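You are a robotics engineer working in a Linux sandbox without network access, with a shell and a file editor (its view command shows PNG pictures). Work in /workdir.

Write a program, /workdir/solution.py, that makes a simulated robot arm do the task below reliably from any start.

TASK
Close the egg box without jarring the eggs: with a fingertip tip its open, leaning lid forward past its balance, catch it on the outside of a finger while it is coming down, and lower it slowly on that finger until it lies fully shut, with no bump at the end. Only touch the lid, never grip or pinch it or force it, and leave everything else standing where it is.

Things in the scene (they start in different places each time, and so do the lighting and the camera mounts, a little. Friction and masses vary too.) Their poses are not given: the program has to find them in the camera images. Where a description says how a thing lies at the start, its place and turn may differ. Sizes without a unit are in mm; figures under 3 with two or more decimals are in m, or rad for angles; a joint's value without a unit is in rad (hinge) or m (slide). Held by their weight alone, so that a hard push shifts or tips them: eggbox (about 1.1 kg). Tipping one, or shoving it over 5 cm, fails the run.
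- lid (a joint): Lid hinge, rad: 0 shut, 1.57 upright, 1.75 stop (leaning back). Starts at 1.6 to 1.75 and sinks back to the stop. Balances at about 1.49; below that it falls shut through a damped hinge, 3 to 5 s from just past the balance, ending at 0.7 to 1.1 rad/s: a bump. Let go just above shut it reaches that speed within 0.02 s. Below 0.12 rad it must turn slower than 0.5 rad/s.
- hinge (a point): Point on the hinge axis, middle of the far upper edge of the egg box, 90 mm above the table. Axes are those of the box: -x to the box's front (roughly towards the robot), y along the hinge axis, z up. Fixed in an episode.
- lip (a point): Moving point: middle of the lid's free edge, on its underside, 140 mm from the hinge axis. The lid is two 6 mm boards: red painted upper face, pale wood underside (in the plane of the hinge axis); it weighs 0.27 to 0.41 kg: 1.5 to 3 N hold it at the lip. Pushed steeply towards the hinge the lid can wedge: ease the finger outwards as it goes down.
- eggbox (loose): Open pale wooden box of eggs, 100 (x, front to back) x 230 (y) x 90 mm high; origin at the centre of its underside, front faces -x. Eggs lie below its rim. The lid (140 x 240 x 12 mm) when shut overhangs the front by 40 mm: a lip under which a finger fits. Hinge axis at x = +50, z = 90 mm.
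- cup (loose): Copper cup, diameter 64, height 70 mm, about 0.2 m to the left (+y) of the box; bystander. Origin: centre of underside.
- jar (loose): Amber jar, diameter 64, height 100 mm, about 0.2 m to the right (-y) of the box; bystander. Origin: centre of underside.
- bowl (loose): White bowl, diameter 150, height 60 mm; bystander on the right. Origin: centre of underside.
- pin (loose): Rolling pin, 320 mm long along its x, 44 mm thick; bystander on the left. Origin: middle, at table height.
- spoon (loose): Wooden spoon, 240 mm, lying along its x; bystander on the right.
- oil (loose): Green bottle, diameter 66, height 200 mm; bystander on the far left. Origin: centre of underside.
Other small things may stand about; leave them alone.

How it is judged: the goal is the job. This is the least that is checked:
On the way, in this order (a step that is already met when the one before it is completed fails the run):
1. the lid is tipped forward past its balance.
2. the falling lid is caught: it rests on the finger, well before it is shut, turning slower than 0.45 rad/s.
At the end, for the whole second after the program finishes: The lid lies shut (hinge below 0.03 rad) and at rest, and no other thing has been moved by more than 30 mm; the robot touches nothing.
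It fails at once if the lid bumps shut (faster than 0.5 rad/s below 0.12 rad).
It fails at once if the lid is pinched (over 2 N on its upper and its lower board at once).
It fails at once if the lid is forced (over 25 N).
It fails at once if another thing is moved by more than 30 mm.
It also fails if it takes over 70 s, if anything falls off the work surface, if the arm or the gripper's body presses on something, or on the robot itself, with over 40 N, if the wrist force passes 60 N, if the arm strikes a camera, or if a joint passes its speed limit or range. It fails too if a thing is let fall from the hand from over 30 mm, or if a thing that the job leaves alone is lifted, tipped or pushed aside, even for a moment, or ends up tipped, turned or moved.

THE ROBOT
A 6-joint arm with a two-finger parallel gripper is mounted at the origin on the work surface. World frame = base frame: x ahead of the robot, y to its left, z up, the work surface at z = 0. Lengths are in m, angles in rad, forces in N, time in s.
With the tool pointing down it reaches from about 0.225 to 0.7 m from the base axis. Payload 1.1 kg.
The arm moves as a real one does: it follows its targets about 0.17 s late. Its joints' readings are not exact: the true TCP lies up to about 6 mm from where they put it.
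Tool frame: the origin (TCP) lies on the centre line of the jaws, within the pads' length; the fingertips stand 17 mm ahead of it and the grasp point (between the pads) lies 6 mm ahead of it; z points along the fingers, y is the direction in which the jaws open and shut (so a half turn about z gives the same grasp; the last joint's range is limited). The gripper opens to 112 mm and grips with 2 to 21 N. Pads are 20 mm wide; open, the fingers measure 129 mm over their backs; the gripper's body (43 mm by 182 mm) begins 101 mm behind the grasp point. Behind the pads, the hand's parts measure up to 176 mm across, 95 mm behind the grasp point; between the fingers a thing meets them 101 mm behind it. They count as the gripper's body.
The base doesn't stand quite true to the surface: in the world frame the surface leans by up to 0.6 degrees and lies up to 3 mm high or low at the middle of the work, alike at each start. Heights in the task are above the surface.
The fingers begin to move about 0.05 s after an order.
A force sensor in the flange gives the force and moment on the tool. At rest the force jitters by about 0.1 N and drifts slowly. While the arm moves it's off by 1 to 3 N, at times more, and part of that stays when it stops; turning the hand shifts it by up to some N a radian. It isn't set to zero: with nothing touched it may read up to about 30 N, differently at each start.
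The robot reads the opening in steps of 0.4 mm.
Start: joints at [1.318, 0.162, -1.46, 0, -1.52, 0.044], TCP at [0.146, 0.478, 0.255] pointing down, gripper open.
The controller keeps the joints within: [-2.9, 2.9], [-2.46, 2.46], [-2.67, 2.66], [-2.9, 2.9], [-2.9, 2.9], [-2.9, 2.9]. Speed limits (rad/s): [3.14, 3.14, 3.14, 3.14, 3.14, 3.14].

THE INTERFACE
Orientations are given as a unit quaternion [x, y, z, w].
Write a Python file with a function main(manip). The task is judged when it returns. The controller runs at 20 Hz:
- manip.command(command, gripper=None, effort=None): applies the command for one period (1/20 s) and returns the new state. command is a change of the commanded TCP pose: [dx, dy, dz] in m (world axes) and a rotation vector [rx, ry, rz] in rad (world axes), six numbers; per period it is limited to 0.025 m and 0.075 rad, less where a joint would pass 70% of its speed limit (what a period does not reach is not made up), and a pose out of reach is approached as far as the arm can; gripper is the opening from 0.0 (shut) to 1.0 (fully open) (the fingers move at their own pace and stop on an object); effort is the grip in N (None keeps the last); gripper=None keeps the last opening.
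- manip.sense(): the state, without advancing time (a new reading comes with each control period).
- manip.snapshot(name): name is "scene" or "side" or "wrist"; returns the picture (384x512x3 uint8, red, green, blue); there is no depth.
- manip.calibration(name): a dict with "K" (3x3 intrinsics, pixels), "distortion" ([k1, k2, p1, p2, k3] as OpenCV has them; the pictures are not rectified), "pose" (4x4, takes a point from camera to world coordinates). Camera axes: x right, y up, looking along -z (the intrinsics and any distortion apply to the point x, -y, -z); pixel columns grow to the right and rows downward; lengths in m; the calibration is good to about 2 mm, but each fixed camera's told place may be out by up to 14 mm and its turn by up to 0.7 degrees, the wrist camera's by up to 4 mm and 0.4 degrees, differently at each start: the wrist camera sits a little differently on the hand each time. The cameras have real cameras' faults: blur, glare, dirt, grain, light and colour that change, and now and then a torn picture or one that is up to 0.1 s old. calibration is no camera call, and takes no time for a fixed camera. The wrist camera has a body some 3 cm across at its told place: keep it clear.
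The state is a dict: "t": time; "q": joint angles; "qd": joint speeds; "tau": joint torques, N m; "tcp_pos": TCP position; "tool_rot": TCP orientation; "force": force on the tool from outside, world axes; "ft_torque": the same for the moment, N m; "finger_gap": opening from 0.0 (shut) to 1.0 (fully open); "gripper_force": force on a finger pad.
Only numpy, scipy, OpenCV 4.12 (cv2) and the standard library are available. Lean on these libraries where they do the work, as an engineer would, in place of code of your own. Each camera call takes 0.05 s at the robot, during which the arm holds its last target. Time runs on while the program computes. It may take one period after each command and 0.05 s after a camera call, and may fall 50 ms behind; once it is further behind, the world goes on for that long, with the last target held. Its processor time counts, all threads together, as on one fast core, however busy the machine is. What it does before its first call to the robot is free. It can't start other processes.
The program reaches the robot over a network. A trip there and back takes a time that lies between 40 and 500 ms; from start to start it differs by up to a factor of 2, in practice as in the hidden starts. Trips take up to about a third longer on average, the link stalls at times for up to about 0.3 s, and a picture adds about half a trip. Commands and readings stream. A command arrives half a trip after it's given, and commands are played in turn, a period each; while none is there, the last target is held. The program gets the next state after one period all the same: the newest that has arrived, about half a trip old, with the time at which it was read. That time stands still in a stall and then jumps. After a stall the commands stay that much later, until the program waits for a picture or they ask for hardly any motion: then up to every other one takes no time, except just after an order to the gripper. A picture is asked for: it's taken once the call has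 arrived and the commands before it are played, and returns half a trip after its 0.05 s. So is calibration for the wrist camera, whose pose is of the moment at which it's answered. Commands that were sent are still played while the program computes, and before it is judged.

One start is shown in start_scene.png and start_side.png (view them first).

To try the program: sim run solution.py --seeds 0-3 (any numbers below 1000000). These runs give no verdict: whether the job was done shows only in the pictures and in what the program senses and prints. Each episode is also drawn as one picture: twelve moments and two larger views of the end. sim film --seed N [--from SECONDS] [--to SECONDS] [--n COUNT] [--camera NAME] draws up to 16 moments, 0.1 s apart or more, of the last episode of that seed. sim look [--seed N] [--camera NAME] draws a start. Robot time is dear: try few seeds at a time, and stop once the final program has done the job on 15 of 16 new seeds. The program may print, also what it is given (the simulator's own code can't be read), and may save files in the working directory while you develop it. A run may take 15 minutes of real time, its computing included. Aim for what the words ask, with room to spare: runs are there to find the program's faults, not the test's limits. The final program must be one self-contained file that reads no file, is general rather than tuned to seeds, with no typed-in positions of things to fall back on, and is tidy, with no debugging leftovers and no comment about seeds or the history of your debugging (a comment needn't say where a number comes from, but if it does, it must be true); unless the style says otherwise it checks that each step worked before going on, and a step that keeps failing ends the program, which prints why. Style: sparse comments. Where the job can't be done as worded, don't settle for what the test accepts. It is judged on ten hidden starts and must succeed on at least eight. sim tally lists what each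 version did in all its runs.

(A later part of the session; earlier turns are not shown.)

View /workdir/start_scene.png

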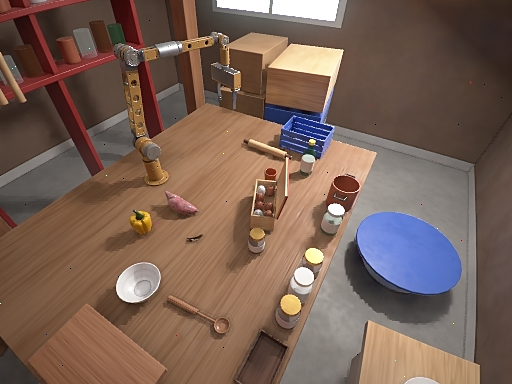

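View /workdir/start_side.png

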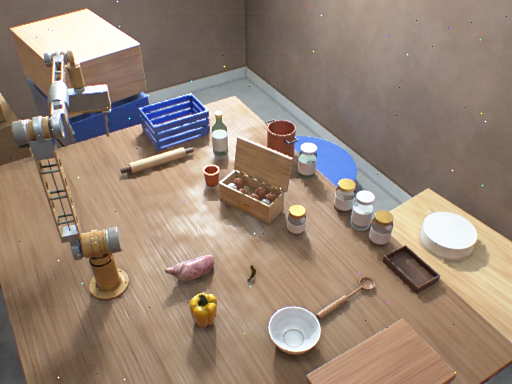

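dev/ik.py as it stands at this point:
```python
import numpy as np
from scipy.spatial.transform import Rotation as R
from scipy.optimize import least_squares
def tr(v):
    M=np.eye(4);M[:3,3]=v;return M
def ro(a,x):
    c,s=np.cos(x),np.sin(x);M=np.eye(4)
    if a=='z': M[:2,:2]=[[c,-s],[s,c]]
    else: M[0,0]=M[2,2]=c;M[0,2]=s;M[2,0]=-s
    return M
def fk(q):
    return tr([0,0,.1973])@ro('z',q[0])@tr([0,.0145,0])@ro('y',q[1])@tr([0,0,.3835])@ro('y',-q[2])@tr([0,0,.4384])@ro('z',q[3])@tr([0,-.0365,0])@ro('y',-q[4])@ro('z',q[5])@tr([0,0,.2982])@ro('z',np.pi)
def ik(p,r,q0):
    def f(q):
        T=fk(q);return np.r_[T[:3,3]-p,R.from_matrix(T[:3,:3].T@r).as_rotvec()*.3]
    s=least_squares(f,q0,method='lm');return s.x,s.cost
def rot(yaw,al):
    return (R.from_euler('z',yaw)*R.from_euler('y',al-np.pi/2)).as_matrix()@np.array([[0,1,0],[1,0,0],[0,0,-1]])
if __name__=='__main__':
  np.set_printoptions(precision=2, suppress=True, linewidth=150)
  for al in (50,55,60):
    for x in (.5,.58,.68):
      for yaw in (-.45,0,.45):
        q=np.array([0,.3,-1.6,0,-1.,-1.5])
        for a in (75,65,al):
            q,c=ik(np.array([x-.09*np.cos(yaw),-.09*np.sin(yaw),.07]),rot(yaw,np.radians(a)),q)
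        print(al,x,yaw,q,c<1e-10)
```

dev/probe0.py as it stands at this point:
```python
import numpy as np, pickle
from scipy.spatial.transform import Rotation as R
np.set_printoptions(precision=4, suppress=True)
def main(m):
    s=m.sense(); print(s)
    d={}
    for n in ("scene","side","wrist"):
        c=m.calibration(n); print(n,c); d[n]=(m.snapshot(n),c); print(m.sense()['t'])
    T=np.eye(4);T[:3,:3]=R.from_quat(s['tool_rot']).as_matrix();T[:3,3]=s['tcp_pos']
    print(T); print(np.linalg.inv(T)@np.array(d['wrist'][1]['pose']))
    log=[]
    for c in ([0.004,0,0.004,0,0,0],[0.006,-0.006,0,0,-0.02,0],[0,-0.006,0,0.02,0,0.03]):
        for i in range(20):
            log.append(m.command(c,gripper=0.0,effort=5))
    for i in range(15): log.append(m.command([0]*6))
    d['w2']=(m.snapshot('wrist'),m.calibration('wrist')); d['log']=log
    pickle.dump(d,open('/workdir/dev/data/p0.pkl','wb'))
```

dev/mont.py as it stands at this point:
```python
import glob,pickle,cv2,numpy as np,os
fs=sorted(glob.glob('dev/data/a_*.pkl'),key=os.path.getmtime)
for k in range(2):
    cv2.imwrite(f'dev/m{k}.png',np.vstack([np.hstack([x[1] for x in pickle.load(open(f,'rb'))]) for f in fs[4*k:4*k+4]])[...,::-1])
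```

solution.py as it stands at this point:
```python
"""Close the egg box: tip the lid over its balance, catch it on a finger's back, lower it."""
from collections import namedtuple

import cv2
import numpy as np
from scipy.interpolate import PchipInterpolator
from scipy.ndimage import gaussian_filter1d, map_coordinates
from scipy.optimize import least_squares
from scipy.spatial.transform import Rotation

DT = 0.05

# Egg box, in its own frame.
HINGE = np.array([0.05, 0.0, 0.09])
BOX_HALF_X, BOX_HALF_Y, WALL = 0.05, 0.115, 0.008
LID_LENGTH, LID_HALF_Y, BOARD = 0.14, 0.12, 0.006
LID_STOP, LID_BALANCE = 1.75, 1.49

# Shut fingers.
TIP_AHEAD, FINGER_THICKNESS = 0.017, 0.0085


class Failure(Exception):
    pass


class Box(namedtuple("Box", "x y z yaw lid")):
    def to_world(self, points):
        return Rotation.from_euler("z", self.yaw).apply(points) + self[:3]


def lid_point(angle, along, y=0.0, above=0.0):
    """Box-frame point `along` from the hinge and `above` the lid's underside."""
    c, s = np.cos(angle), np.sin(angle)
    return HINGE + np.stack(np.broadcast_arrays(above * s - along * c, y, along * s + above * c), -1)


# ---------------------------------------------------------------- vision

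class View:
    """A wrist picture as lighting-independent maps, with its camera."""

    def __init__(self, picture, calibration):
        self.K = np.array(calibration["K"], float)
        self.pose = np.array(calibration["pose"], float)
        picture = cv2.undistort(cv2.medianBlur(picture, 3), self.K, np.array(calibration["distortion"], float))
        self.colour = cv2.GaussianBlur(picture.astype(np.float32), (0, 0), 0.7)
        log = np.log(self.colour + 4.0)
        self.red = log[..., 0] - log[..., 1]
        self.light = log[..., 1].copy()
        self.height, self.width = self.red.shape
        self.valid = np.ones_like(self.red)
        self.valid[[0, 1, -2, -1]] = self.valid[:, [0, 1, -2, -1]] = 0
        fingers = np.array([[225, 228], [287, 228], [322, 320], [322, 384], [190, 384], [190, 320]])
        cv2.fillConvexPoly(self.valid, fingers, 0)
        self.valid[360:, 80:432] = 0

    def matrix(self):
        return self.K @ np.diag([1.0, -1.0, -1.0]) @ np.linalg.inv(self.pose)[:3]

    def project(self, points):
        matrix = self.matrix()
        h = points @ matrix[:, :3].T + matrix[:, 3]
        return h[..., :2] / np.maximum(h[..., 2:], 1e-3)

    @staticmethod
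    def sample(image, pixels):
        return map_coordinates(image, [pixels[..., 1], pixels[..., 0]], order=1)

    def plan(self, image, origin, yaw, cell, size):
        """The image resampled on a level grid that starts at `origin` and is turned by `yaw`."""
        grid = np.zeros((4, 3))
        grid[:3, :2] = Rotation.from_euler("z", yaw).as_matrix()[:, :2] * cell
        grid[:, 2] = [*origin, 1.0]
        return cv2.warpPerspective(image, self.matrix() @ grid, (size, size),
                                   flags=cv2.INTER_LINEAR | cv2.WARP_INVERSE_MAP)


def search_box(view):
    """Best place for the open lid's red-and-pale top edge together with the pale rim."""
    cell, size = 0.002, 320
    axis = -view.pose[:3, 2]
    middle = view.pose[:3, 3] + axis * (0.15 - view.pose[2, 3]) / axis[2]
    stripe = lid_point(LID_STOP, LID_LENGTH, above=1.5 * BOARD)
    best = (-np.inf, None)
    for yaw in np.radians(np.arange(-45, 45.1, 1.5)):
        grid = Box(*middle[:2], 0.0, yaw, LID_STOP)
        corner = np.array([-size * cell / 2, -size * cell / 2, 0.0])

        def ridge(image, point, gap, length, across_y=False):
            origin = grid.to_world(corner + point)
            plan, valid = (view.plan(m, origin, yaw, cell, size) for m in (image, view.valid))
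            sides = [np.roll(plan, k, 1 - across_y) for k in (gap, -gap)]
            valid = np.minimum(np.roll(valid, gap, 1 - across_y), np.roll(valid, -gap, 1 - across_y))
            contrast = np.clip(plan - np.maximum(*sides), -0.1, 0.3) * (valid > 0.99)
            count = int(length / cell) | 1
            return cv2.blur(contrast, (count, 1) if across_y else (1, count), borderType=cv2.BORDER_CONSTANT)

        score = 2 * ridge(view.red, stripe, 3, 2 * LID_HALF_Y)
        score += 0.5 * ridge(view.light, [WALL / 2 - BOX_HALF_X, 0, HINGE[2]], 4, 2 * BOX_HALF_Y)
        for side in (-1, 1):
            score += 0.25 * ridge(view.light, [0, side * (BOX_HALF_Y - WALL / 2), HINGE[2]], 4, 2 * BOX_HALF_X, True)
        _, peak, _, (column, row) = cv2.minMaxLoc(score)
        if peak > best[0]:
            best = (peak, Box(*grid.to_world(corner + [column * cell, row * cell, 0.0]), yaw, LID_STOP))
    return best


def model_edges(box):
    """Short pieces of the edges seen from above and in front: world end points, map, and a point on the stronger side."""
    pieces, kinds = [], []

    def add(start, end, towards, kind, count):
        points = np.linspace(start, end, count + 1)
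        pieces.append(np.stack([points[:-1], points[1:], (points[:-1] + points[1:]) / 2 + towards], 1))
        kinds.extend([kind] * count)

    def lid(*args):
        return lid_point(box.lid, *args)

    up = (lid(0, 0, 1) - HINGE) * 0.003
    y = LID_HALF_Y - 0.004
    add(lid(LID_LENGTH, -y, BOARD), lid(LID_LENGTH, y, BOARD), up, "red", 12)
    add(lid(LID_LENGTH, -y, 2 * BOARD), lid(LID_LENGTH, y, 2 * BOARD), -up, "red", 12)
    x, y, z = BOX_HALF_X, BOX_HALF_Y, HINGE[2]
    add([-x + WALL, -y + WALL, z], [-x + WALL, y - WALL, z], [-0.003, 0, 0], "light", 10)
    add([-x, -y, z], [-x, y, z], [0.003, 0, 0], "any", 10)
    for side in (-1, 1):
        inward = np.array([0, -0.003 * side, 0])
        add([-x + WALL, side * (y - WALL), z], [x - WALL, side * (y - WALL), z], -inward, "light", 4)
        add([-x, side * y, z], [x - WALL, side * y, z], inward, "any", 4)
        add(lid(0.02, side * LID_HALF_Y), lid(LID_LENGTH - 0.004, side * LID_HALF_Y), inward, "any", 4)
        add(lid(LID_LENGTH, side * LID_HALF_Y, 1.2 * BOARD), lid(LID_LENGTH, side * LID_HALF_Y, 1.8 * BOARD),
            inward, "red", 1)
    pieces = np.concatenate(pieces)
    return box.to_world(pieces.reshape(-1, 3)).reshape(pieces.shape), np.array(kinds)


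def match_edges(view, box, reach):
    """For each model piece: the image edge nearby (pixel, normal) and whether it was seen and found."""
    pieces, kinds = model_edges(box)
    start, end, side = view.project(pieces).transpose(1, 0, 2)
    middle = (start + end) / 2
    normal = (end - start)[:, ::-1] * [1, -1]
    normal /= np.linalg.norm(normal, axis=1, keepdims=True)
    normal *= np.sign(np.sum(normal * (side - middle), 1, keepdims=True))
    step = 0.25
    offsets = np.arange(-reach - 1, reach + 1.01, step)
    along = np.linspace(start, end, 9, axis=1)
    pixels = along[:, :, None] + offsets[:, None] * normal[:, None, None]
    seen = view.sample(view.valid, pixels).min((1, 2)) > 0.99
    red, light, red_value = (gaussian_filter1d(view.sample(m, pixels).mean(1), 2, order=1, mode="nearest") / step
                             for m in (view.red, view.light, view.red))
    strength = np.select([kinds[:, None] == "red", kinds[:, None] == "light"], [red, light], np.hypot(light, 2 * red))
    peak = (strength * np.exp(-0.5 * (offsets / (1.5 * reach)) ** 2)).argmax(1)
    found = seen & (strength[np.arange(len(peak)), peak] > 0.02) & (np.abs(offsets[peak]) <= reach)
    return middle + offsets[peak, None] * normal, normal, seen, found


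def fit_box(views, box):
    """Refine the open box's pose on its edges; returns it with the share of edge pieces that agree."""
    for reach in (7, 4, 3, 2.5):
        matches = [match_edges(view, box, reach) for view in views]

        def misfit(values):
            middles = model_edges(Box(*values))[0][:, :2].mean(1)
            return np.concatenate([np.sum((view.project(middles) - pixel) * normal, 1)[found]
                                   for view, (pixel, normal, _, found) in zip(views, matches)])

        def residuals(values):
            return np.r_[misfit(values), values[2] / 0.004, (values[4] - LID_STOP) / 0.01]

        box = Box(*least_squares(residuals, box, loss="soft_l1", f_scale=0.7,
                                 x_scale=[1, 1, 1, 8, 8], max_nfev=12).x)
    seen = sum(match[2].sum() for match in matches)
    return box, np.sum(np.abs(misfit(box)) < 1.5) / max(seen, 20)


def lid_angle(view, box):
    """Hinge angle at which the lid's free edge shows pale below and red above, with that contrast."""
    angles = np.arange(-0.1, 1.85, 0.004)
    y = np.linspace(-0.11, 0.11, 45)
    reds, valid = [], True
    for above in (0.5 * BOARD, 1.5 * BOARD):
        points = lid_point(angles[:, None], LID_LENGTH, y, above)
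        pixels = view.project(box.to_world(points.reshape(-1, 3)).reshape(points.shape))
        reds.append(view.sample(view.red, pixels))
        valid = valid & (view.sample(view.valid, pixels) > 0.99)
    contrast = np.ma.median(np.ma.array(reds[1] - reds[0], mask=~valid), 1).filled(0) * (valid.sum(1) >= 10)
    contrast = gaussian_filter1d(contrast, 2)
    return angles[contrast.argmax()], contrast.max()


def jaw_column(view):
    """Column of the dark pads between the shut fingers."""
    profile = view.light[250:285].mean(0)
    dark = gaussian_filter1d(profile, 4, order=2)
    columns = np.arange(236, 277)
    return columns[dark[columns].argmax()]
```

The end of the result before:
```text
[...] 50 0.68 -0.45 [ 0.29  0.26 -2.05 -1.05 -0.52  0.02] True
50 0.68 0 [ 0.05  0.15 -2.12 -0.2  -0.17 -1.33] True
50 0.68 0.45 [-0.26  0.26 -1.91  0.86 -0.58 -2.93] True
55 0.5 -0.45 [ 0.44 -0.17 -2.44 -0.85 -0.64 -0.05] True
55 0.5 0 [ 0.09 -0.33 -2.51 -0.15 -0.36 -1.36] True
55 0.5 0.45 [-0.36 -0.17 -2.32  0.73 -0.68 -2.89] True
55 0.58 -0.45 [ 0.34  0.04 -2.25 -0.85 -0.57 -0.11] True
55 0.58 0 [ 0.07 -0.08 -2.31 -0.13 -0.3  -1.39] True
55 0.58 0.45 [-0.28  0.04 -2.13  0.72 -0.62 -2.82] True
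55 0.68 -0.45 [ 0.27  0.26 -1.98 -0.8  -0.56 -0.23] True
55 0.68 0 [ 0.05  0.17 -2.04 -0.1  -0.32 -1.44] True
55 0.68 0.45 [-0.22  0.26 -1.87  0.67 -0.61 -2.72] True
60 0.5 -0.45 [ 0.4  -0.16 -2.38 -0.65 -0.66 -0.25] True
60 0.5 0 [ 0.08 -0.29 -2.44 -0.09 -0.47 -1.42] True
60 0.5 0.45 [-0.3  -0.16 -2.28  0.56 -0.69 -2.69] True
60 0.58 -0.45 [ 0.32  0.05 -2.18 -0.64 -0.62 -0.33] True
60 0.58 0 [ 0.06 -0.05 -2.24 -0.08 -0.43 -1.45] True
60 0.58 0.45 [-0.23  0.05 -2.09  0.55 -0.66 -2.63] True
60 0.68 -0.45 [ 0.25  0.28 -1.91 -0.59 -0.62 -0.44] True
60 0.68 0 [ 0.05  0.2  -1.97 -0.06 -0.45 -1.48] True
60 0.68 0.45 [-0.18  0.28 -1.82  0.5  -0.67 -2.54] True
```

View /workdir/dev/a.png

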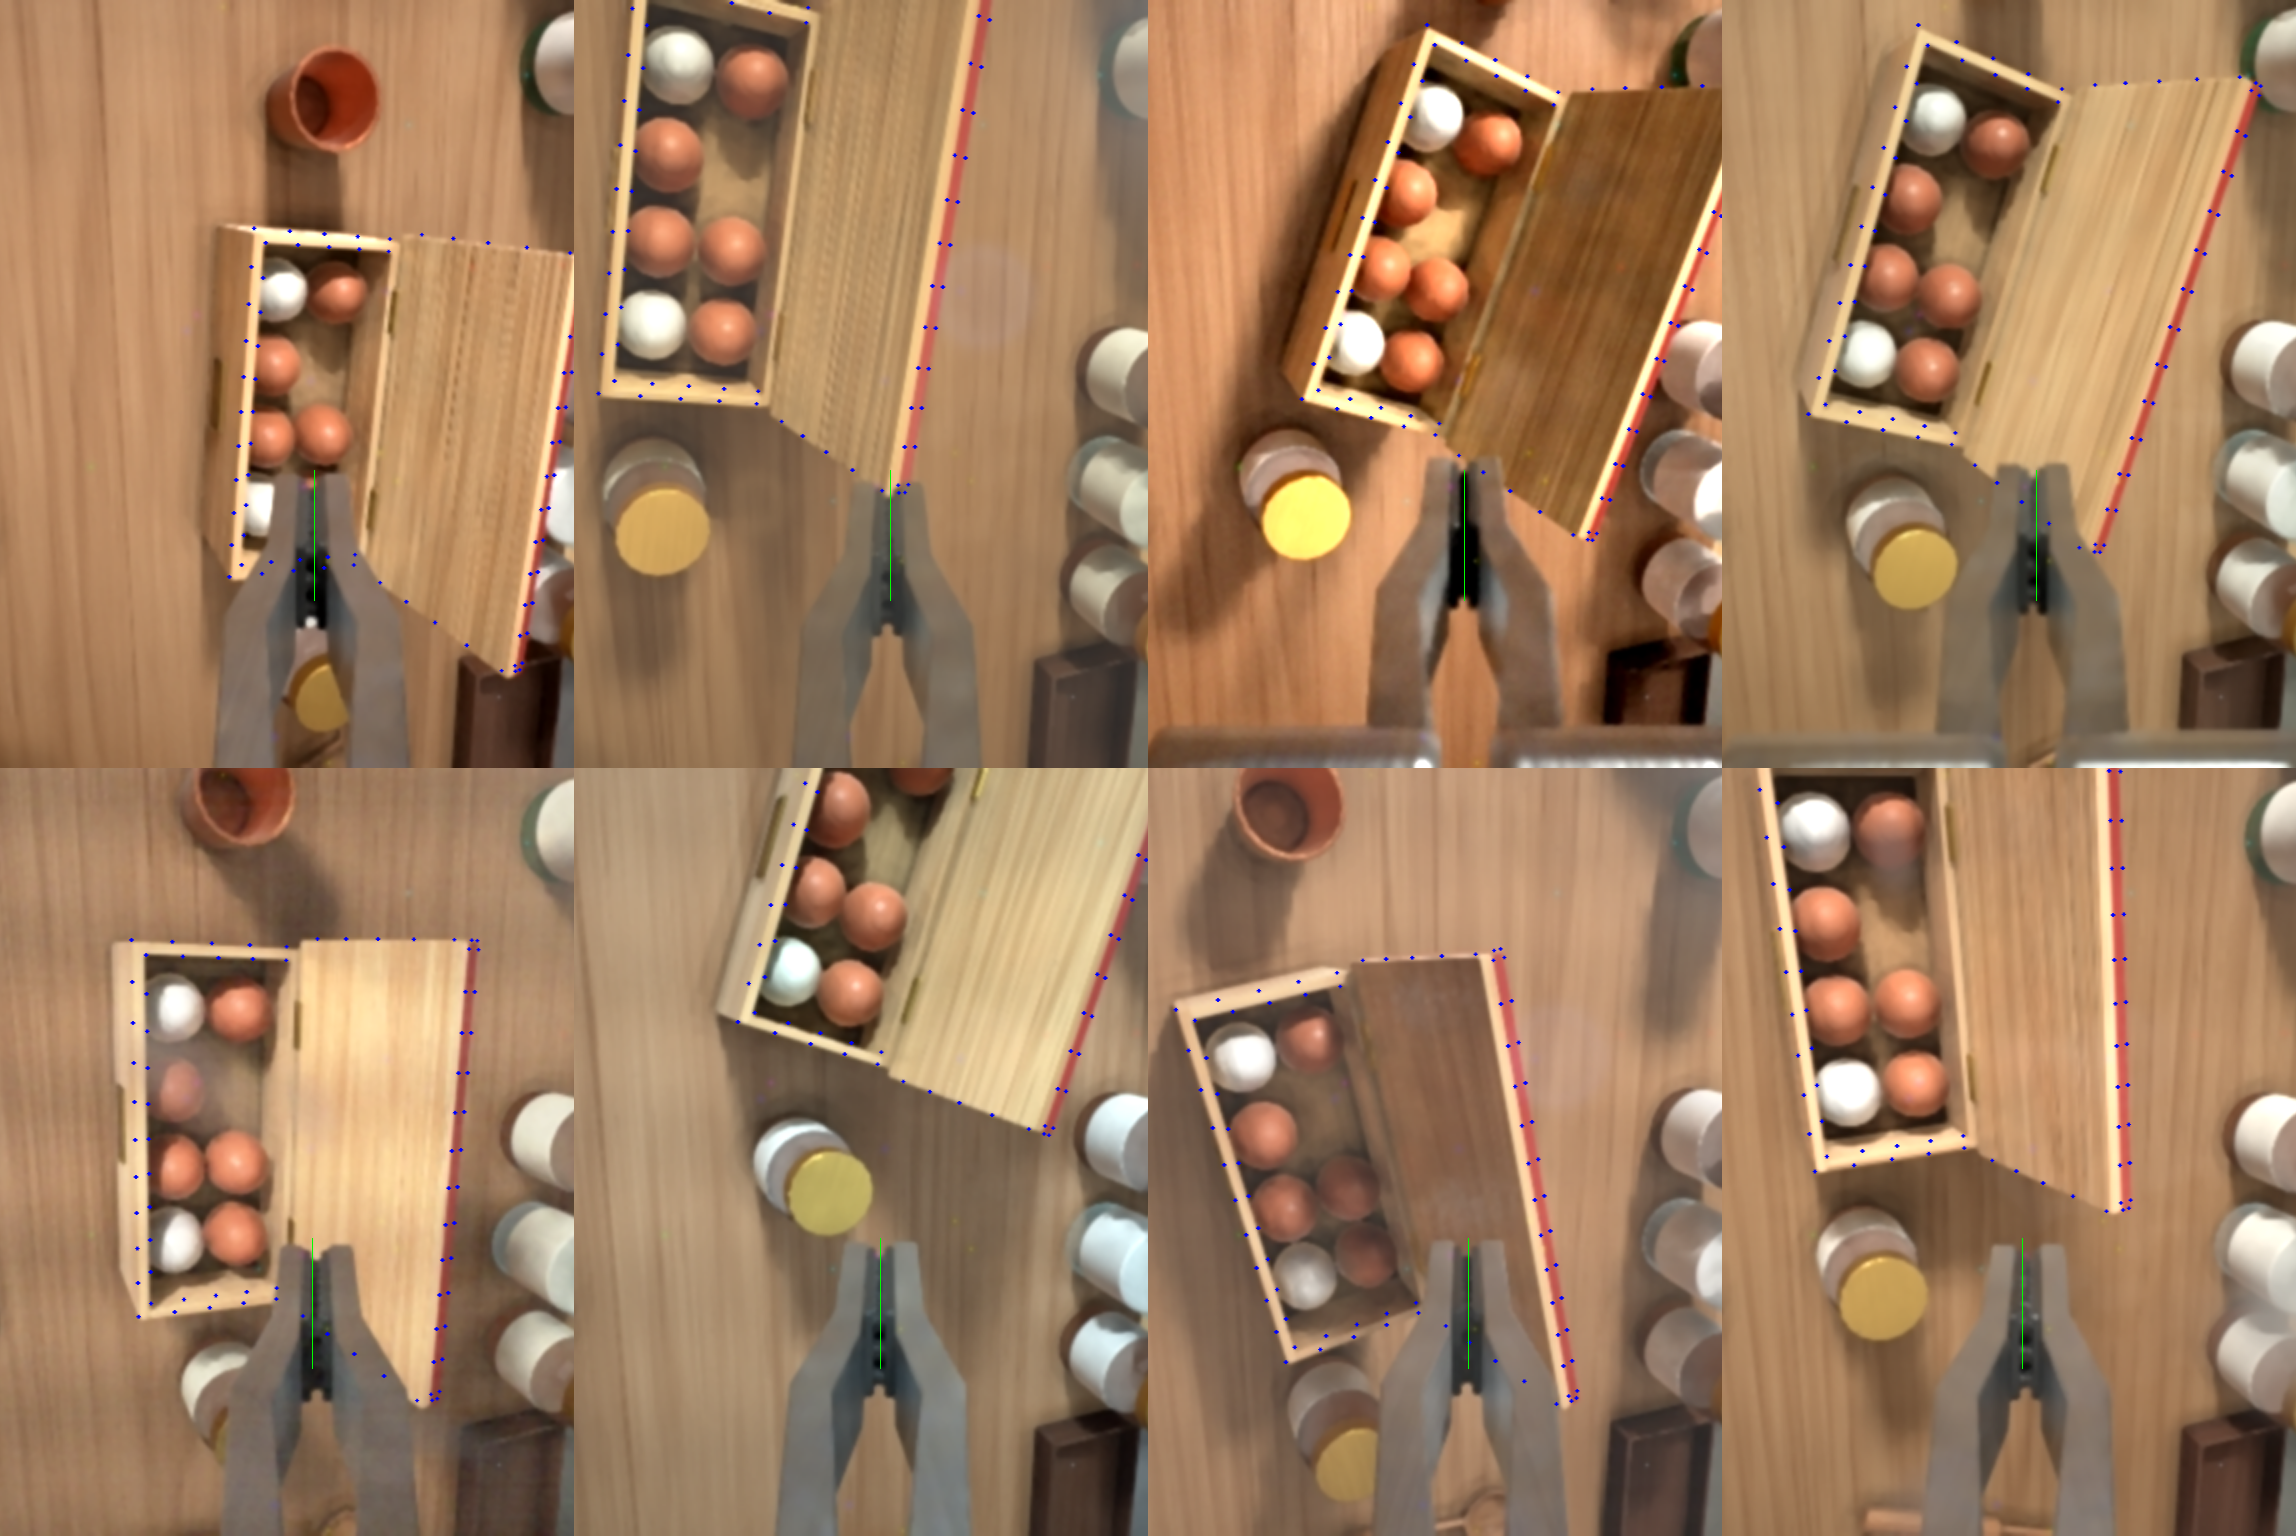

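```bash
cd /workdir; python3 - <<'E'
s=open('solution.py').read()
s=s[:s.index('def jaw_column')]
s=s.replace('''    red, light, red_value = (gaussian_filter1d(view.sample(m, pixels).mean(1), 2, order=1, mode="nearest") / step
                             for m in (view.red, view.light, view.red))
''','''    red, light = (gaussian_filter1d(view.sample(m, pixels).mean(1), 2, order=1, mode="nearest") / step
                  for m in (view.red, view.light))
''')
s=s.replace("0.05, 0.115, 0.008","0.05, 0.115, 0.007")
s=s.replace('''TIP_AHEAD, FINGER_THICKNESS = 0.017, 0.0085
''','''TIP_AHEAD, FINGER_THICKNESS = 0.017, 0.0085

# The hand's slope below level: steep for tipping, flatter to get under the lip.
STEEP, FLAT = np.radians(75), np.radians(55)
RELEASE_ANGLE, CATCH_ANGLE = LID_BALANCE - 0.085, 0.9
CATCH_DEPTH, SHUT_DEPTH = 0.031, 0.022
FORCE_LIMIT = 12.0
''')
s+='''def camera_offset(views, state):
    """How far the told camera is off along the jaws' axis, from the mirror line of the shut fingers."""
    edges = np.min([np.clip(np.abs(np.gradient(v.light, axis=1)) + 2 * np.abs(np.gradient(v.red, axis=1)), 0, 0.06)
                    for v in views], 0)[250:300, 196:316]
    edges -= edges.mean()
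    symmetry = sum(np.convolve(row, row) for row in edges)
    column = 196 + (80 + symmetry[80:160].argmax()) / 2
    view = views[-1]
    pad = state["tcp_pos"] + Rotation.from_quat(state["tool_rot"]).apply([0.01, 0.0, -0.015])
    return (view.project(pad)[0] - column) * np.linalg.norm(pad - view.pose[:3, 3]) / view.K[0, 0]


# ---------------------------------------------------------------- motion

def orientation(pose):
    """A pose is [x, y, z, heading, slope below level, roll]; at roll 0 the jaws open in the upright plane."""
    return Rotation.from_euler("ZYZ", [pose[3], np.pi / 2 + pose[4], pose[5] + np.pi / 2])


def ease(seconds):
    steps = max(int(np.ceil(seconds / DT)), 1)
    return 0.5 - 0.5 * np.cos(np.linspace(0, np.pi, steps + 1)[1:])


class Arm:
    def __init__(self, manip):
        self.manip = manip
        self.state = manip.command(np.zeros(6), gripper=0.0, effort=8.0)
        jaws = Rotation.from_quat(self.state["tool_rot"]).apply([0, 1, 0])
        self.pose = np.array([*self.state["tcp_pos"], np.arctan2(jaws[1], jaws[0]), np.pi / 2, 0.0])
        self.camera_offset = 0.0

    def follow(self, poses, guarded=False):
        start_force, strained = self.state["force"], 0
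        for pose in poses:
            turn = (orientation(pose) * orientation(self.pose).inv()).as_rotvec()
            self.state = self.manip.command(np.r_[pose[:3] - self.pose[:3], turn])
            self.pose = pose
            strained = strained + 1 if np.linalg.norm(self.state["force"] - start_force) > FORCE_LIMIT else 0
            if guarded and strained >= 3:
                raise Failure("the finger met too much force")

    def move(self, pose, speed=0.18, guarded=False):
        change = pose - self.pose
        seconds = max(np.linalg.norm(change[:3]) / speed, np.linalg.norm(change[3:]) / 0.7, 0.6)
        self.follow(self.pose + ease(seconds)[:, None] * change, guarded)

    def wait(self, seconds):
        self.follow([self.pose] * round(seconds / DT))

    def settle(self):
        """Wait until the arm is seen at rest at its target."""
        self.wait(0.5)
        for _ in range(40):
            error = np.linalg.norm(self.state["tcp_pos"] - self.pose[:3])
            if error < 0.004 and np.abs(self.state["qd"]).max() < 0.02:
                return
            self.wait(DT)
        if error > 0.008:
            raise Failure(f"the arm stopped {error * 1000:.0f} mm short of its target")

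    def look(self):
        picture = self.manip.snapshot("wrist")
        view = View(picture, self.manip.calibration("wrist"))
        view.pose[:3, 3] += self.camera_offset * view.pose[:3, 0]
        self.state = self.manip.sense()
        return view


def hand_pose(box, point, slope, back):
    """The TCP `back` metres up the tool's axis from a box-frame point, the hand square to the hinge."""
    # Half a turn of roll keeps the last joint in range when the box is turned to the left.
    roll = np.pi if box.yaw - np.arctan2(box.y, box.x) > 0.1 else 0.0
    tcp = point + back * np.array([-np.cos(slope), 0.0, np.sin(slope)])
    return np.array([*box.to_world(tcp), box.yaw, slope, roll])


def finger_pose(box, angle, depth, slope, behind):
    """A finger's back on the edge of the lid at `angle`, the tip `depth` past that edge.

    `behind` is 1 for the lid's upper face and 0 for its underside.
    """
    across = np.array([np.sin(slope), 0.0, np.cos(slope)])
    edge = lid_point(angle, LID_LENGTH, above=2 * BOARD * behind)
    return hand_pose(box, edge + (2 * behind - 1) * FINGER_THICKNESS * across, slope, TIP_AHEAD - depth)


def finger_path(box, keys):
    """One pose per period through keys of (time, angle, depth, slope, behind), starting and ending at rest."""
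    keys = np.array(keys, float)
    end = keys[-1, 0]
    times = np.r_[-1.0, keys[:, 0], end + 1.0]
    curve = PchipInterpolator(times, np.pad(keys[:, 1:], ((1, 1), (0, 0)), "edge"))
    return [finger_pose(box, *values) for values in curve(np.linspace(0, end, round(end / DT) + 1)[1:])]


# ---------------------------------------------------------------- the job

def survey(arm):
    """Look over the surface ahead, then to either side, until the open box shows."""
    for bearing in (0.0, 0.35, -0.35):
        arm.move(np.array([0.5 * np.cos(bearing), 0.5 * np.sin(bearing), 0.48, bearing, STEEP, 0.0]), speed=0.22)
        arm.settle()
        for _ in range(2):
            view = arm.look()
            score, box = search_box(view)
            box, agreement = fit_box([view], box)
            if score > 0.2 and agreement > 0.6:
                return box, view
    raise Failure("no open egg box in sight")


def measure_box(arm, box):
    """Fit the box in two close views, taken with the hand turned as it will work."""
    for _ in range(3):
        views = []
        for x in (-0.02, 0.06):
            arm.move(hand_pose(box, np.array([x, 0.0, 0.15]), STEEP, 0.21))
            arm.settle()
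            views.append(arm.look())
        _, start = search_box(views[0])
        fitted, agreement = fit_box(views, fit_box(views[:1], start)[0])
        if agreement > 0.6 and abs(fitted.z) < 0.015 and abs(fitted.lid - LID_STOP) < 0.06:
            return fitted
    raise Failure("the box's edges could not be measured")


def read_lid(arm, box):
    for _ in range(4):
        angle, contrast = lid_angle(arm.look(), box)
        if contrast > 0.15:
            return angle
    raise Failure("the lid's edge is not in sight")


def tip_and_hop(arm, box, release):
    """Push the lid over its balance from behind, then hop over its edge into its path."""
    start, depth, clear = box.lid + 0.11, 0.017, -0.022
    arm.move(finger_pose(box, start, clear, STEEP, 1))
    arm.move(finger_pose(box, start, depth, STEEP, 1), speed=0.04, guarded=True)
    push = 2.0
    arm.follow(finger_path(box, [
        (0.0, start, depth, STEEP, 1),
        (push, release, depth, STEEP, 1),
        (push + 0.2, release, clear / 2, STEEP, 1),
        (push + 0.35, release - 0.08, clear, STEEP, 0.85),
        (push + 0.65, CATCH_ANGLE + 0.04, clear / 2, STEEP, 0.1),
        (push + 0.95, CATCH_ANGLE, CATCH_DEPTH, STEEP, 0),
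    ]))


def await_lid(arm, box):
    """True once the lid rests on the finger, False if it has sunk back open."""
    arm.wait(1.5)
    last = read_lid(arm, box)
    for _ in range(12):
        arm.wait(0.4)
        angle = read_lid(arm, box)
        if abs(angle - last) < 0.015:
            if abs(angle - CATCH_ANGLE) < 0.12:
                return True
            if angle > LID_STOP - 0.1:
                return False
            if angle < CATCH_ANGLE:
                raise Failure("the lid fell past the finger")
        last = angle
    raise Failure(f"the lid hangs at {last:.2f} rad, off the finger")


def lower_lid(arm, box):
    """Follow the lip's arc down, easing the finger outwards so that the lid cannot wedge."""
    midway = (0.35, (CATCH_DEPTH + SHUT_DEPTH) / 2, FLAT, 0)
    arm.follow(finger_path(box, [(0.0, CATCH_ANGLE, CATCH_DEPTH, STEEP, 0), (4.5, *midway)]), guarded=True)
    arm.settle()
    angle = read_lid(arm, box)
    if abs(angle - midway[0]) > 0.12:
        raise Failure(f"the lid is at {angle:.2f} rad and not on the finger")
    arm.follow(finger_path(box, [
        (0.0, *midway),
        (2.0, 0.17, SHUT_DEPTH + 0.003, FLAT, 0),
        (6.5, -0.11, SHUT_DEPTH - 0.002, FLAT, 0),
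    ]), guarded=True)


def withdraw(arm, box):
    outwards = np.array([-np.cos(box.yaw), -np.sin(box.yaw), 0, 0, 0, 0])
    arm.move(arm.pose + 0.025 * outwards, speed=0.015)
    arm.move(hand_pose(box, lid_point(0.0, LID_LENGTH + 0.04), STEEP, 0.09), speed=0.08)
    arm.settle()
    angle = read_lid(arm, box)
    if abs(angle) > 0.08:
        raise Failure(f"the lid stands open at {angle:.2f} rad")


def close_box(arm):
    first = arm.look()
    box, view = survey(arm)
    if arm.state["finger_gap"] > 0.03:
        raise Failure("the fingers did not shut")
    arm.camera_offset = camera_offset([view], arm.state)
    for attempt in range(3):
        box = measure_box(arm, box)
        tip_and_hop(arm, box, RELEASE_ANGLE - 0.04 * attempt)
        if await_lid(arm, box):
            break
        arm.move(finger_pose(box, CATCH_ANGLE, -0.13, STEEP, 0))
    else:
        raise Failure("the lid would not tip past its balance")
    lower_lid(arm, box)
    withdraw(arm, box)


def main(manip):
    try:
        close_box(Arm(manip))
        print("The lid is shut.")
    except Failure as failure:
        print(f"Stopped: {failure}.")
'''
s=s.replace("    first = arm.look()\n","")
open('solution.py','w').write(s)
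E
cat > dev/t2.py <<'E'
import sys; sys.path[:0]=['/workdir','/workdir/dev']
from solution import *
from ik import *
import glob,pickle,os
np.set_printoptions(precision=3, suppress=True, linewidth=150)
print(np.abs(orientation([0,0,0,.3,1.1,0]).as_matrix()-rot(.3,1.1)).max())
for f in sorted(glob.glob('dev/data/a_*.pkl'),key=os.path.getmtime):
    d=pickle.load(open(f,'rb')); V=[View(x[1],x[2]) for x in d[2:]]
    print(np.array([camera_offset(V[:1],d[2][3]),camera_offset(V[1:],d[3][3]),camera_offset(V,d[3][3])])*1000, d[2][3]['tcp_pos'],d[3][3]['tcp_pos'])
class M:
    def __init__(s): s.q=np.array([1.318,0.162,-1.46,0,-1.52,0.044]); s.T=fk(s.q); s.Q=[s.q]; s.C=[]
    def command(s,c,**k):
        s.T[:3,3]+=c[:3]; s.T[:3,:3]=R.from_rotvec(c[3:]).as_matrix()@s.T[:3,:3]; s.q,e=ik(s.T[:3,3],s.T[:3,:3],s.q); assert e<1e-9; s.Q.append(s.q); s.C.append(c)
        return dict(tcp_pos=s.T[:3,3].copy(),tool_rot=R.from_matrix(s.T[:3,:3]).as_quat(),force=np.zeros(3),qd=np.zeros(6))
import solution
solution.read_lid=lambda a,b: 0.35 if a.pose[2]<.14 and a.pose[4]<1 else 0
for x,y,yaw in [(.5,0,0),(.5,-.1,.45),(.5,.1,-.45),(.68,.1,-.45),(.68,-.1,.45),(.68,0,.09),(.5,0,.11),(.5,.1,.29)]:
    m=M();a=Arm(m);b=Box(x,y,0,yaw,1.75)
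    a.move(np.array([.5,0,.48,0,STEEP,0]),speed=.22)
    for xx in (-.02,.06): a.move(hand_pose(b,np.array([xx,0,.15]),STEEP,.21))
    tip_and_hop(a,b,RELEASE_ANGLE);lower_lid(a,b);withdraw(a,b)
    Q=np.array(m.Q);C=np.array(m.C);print((x,y,yaw),len(Q)/20,Q.min(0),Q.max(0),np.abs(np.diff(Q,axis=0)).max(0)*20,np.linalg.norm(C[:,:3],axis=1).max().round(4),np.linalg.norm(C[:,3:],axis=1).max().round(3))
E
python3 dev/t2.py
```

```text
3.3306690738754696e-16
[-0.369 -0.383 -0.383] [ 0.52 -0.03  0.4 ] [ 0.676 -0.029  0.369]
[-0.979 -0.984 -0.984] [ 0.52 -0.03  0.4 ] [ 0.676 -0.029  0.369]
[-1.383 -1.386 -1.386] [ 0.52 -0.03  0.4 ] [ 0.676 -0.029  0.369]
[-0.177 -0.382 -0.382] [ 0.52 -0.03  0.4 ] [ 0.676 -0.028  0.369]
[-1.588 -1.588 -1.588] [ 0.52 -0.03  0.4 ] [ 0.676 -0.029  0.369]
[0.827 0.827 0.827] [ 0.52 -0.03  0.4 ] [ 0.676 -0.029  0.369]
[-2.193 -1.994 -2.196] [ 0.52 -0.03  0.4 ] [ 0.676 -0.029  0.369]
[1.045 1.241 1.241] [ 0.52 -0.03  0.4 ] [ 0.676 -0.029  0.369]
(0.5, 0, 0) 24.3 [ 0.042 -0.481 -2.583 -0.156 -1.752 -1.526] [ 1.318  0.257 -1.06   0.    -0.355  0.044] [0.796 0.755 1.06  0.187 0.787 0.973] 0.0172 0.019
(0.5, -0.1, 0.45) 28.0 [-0.723 -0.185 -2.22  -0.107 -1.752 -1.523] [ 1.318  0.266 -1.06   0.769 -0.829  0.968] [0.796 0.53  0.87  0.599 0.478 0.973] 0.0172 0.047
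(0.5, 0.1, -0.45) 24.55 [ 0.052 -0.185 -2.339 -0.847 -1.752 -1.523] [ 1.318  0.266 -1.06   0.    -0.782  0.245] [0.796 0.53  0.887 0.654 0.482 1.268] 0.0172 0.032
(0.68, 0.1, -0.45) 24.65 [ 0.052 -0.149 -1.935 -0.821 -1.752 -1.523] [ 1.318  0.813 -0.588  0.    -0.687  0.044] [0.796 0.703 1.336 0.694 0.573 0.973] 0.0172 0.029
(0.68, -0.1, 0.45) 28.0 [-0.469 -0.149 -1.819 -0.107 -1.752 -1.523] [ 1.318  0.813 -0.564  0.726 -0.742  1.036] [0.796 0.703 1.323 0.597 0.57  0.973] 0.0172 0.047
(0.68, 0, 0.09) 24.4 [-0.012 -0.149 -2.097 -0.107 -1.752 -1.825] [ 1.318  0.804 -0.602  0.18  -0.328  0.044] [0.796 0.842 1.478 0.224 0.783 0.973] 0.0172 0.019
(0.5, 0, 0.11) 27.95 [-0.052 -0.468 -2.541 -0.107 -1.752 -1.523] [ 1.318  0.256 -1.06   0.226 -0.389  1.504] [0.796 0.748 1.046 0.265 0.759 1.047] 0.0172 0.053
(0.5, 0.1, 0.29) 24.4 [ 0.052 -0.437 -2.526 -0.107 -1.752 -1.823] [ 1.318  0.282 -1.06   0.17  -0.368  0.044] [0.796 0.747 1.063 0.205 0.774 0.973] 0.0172 0.024
```

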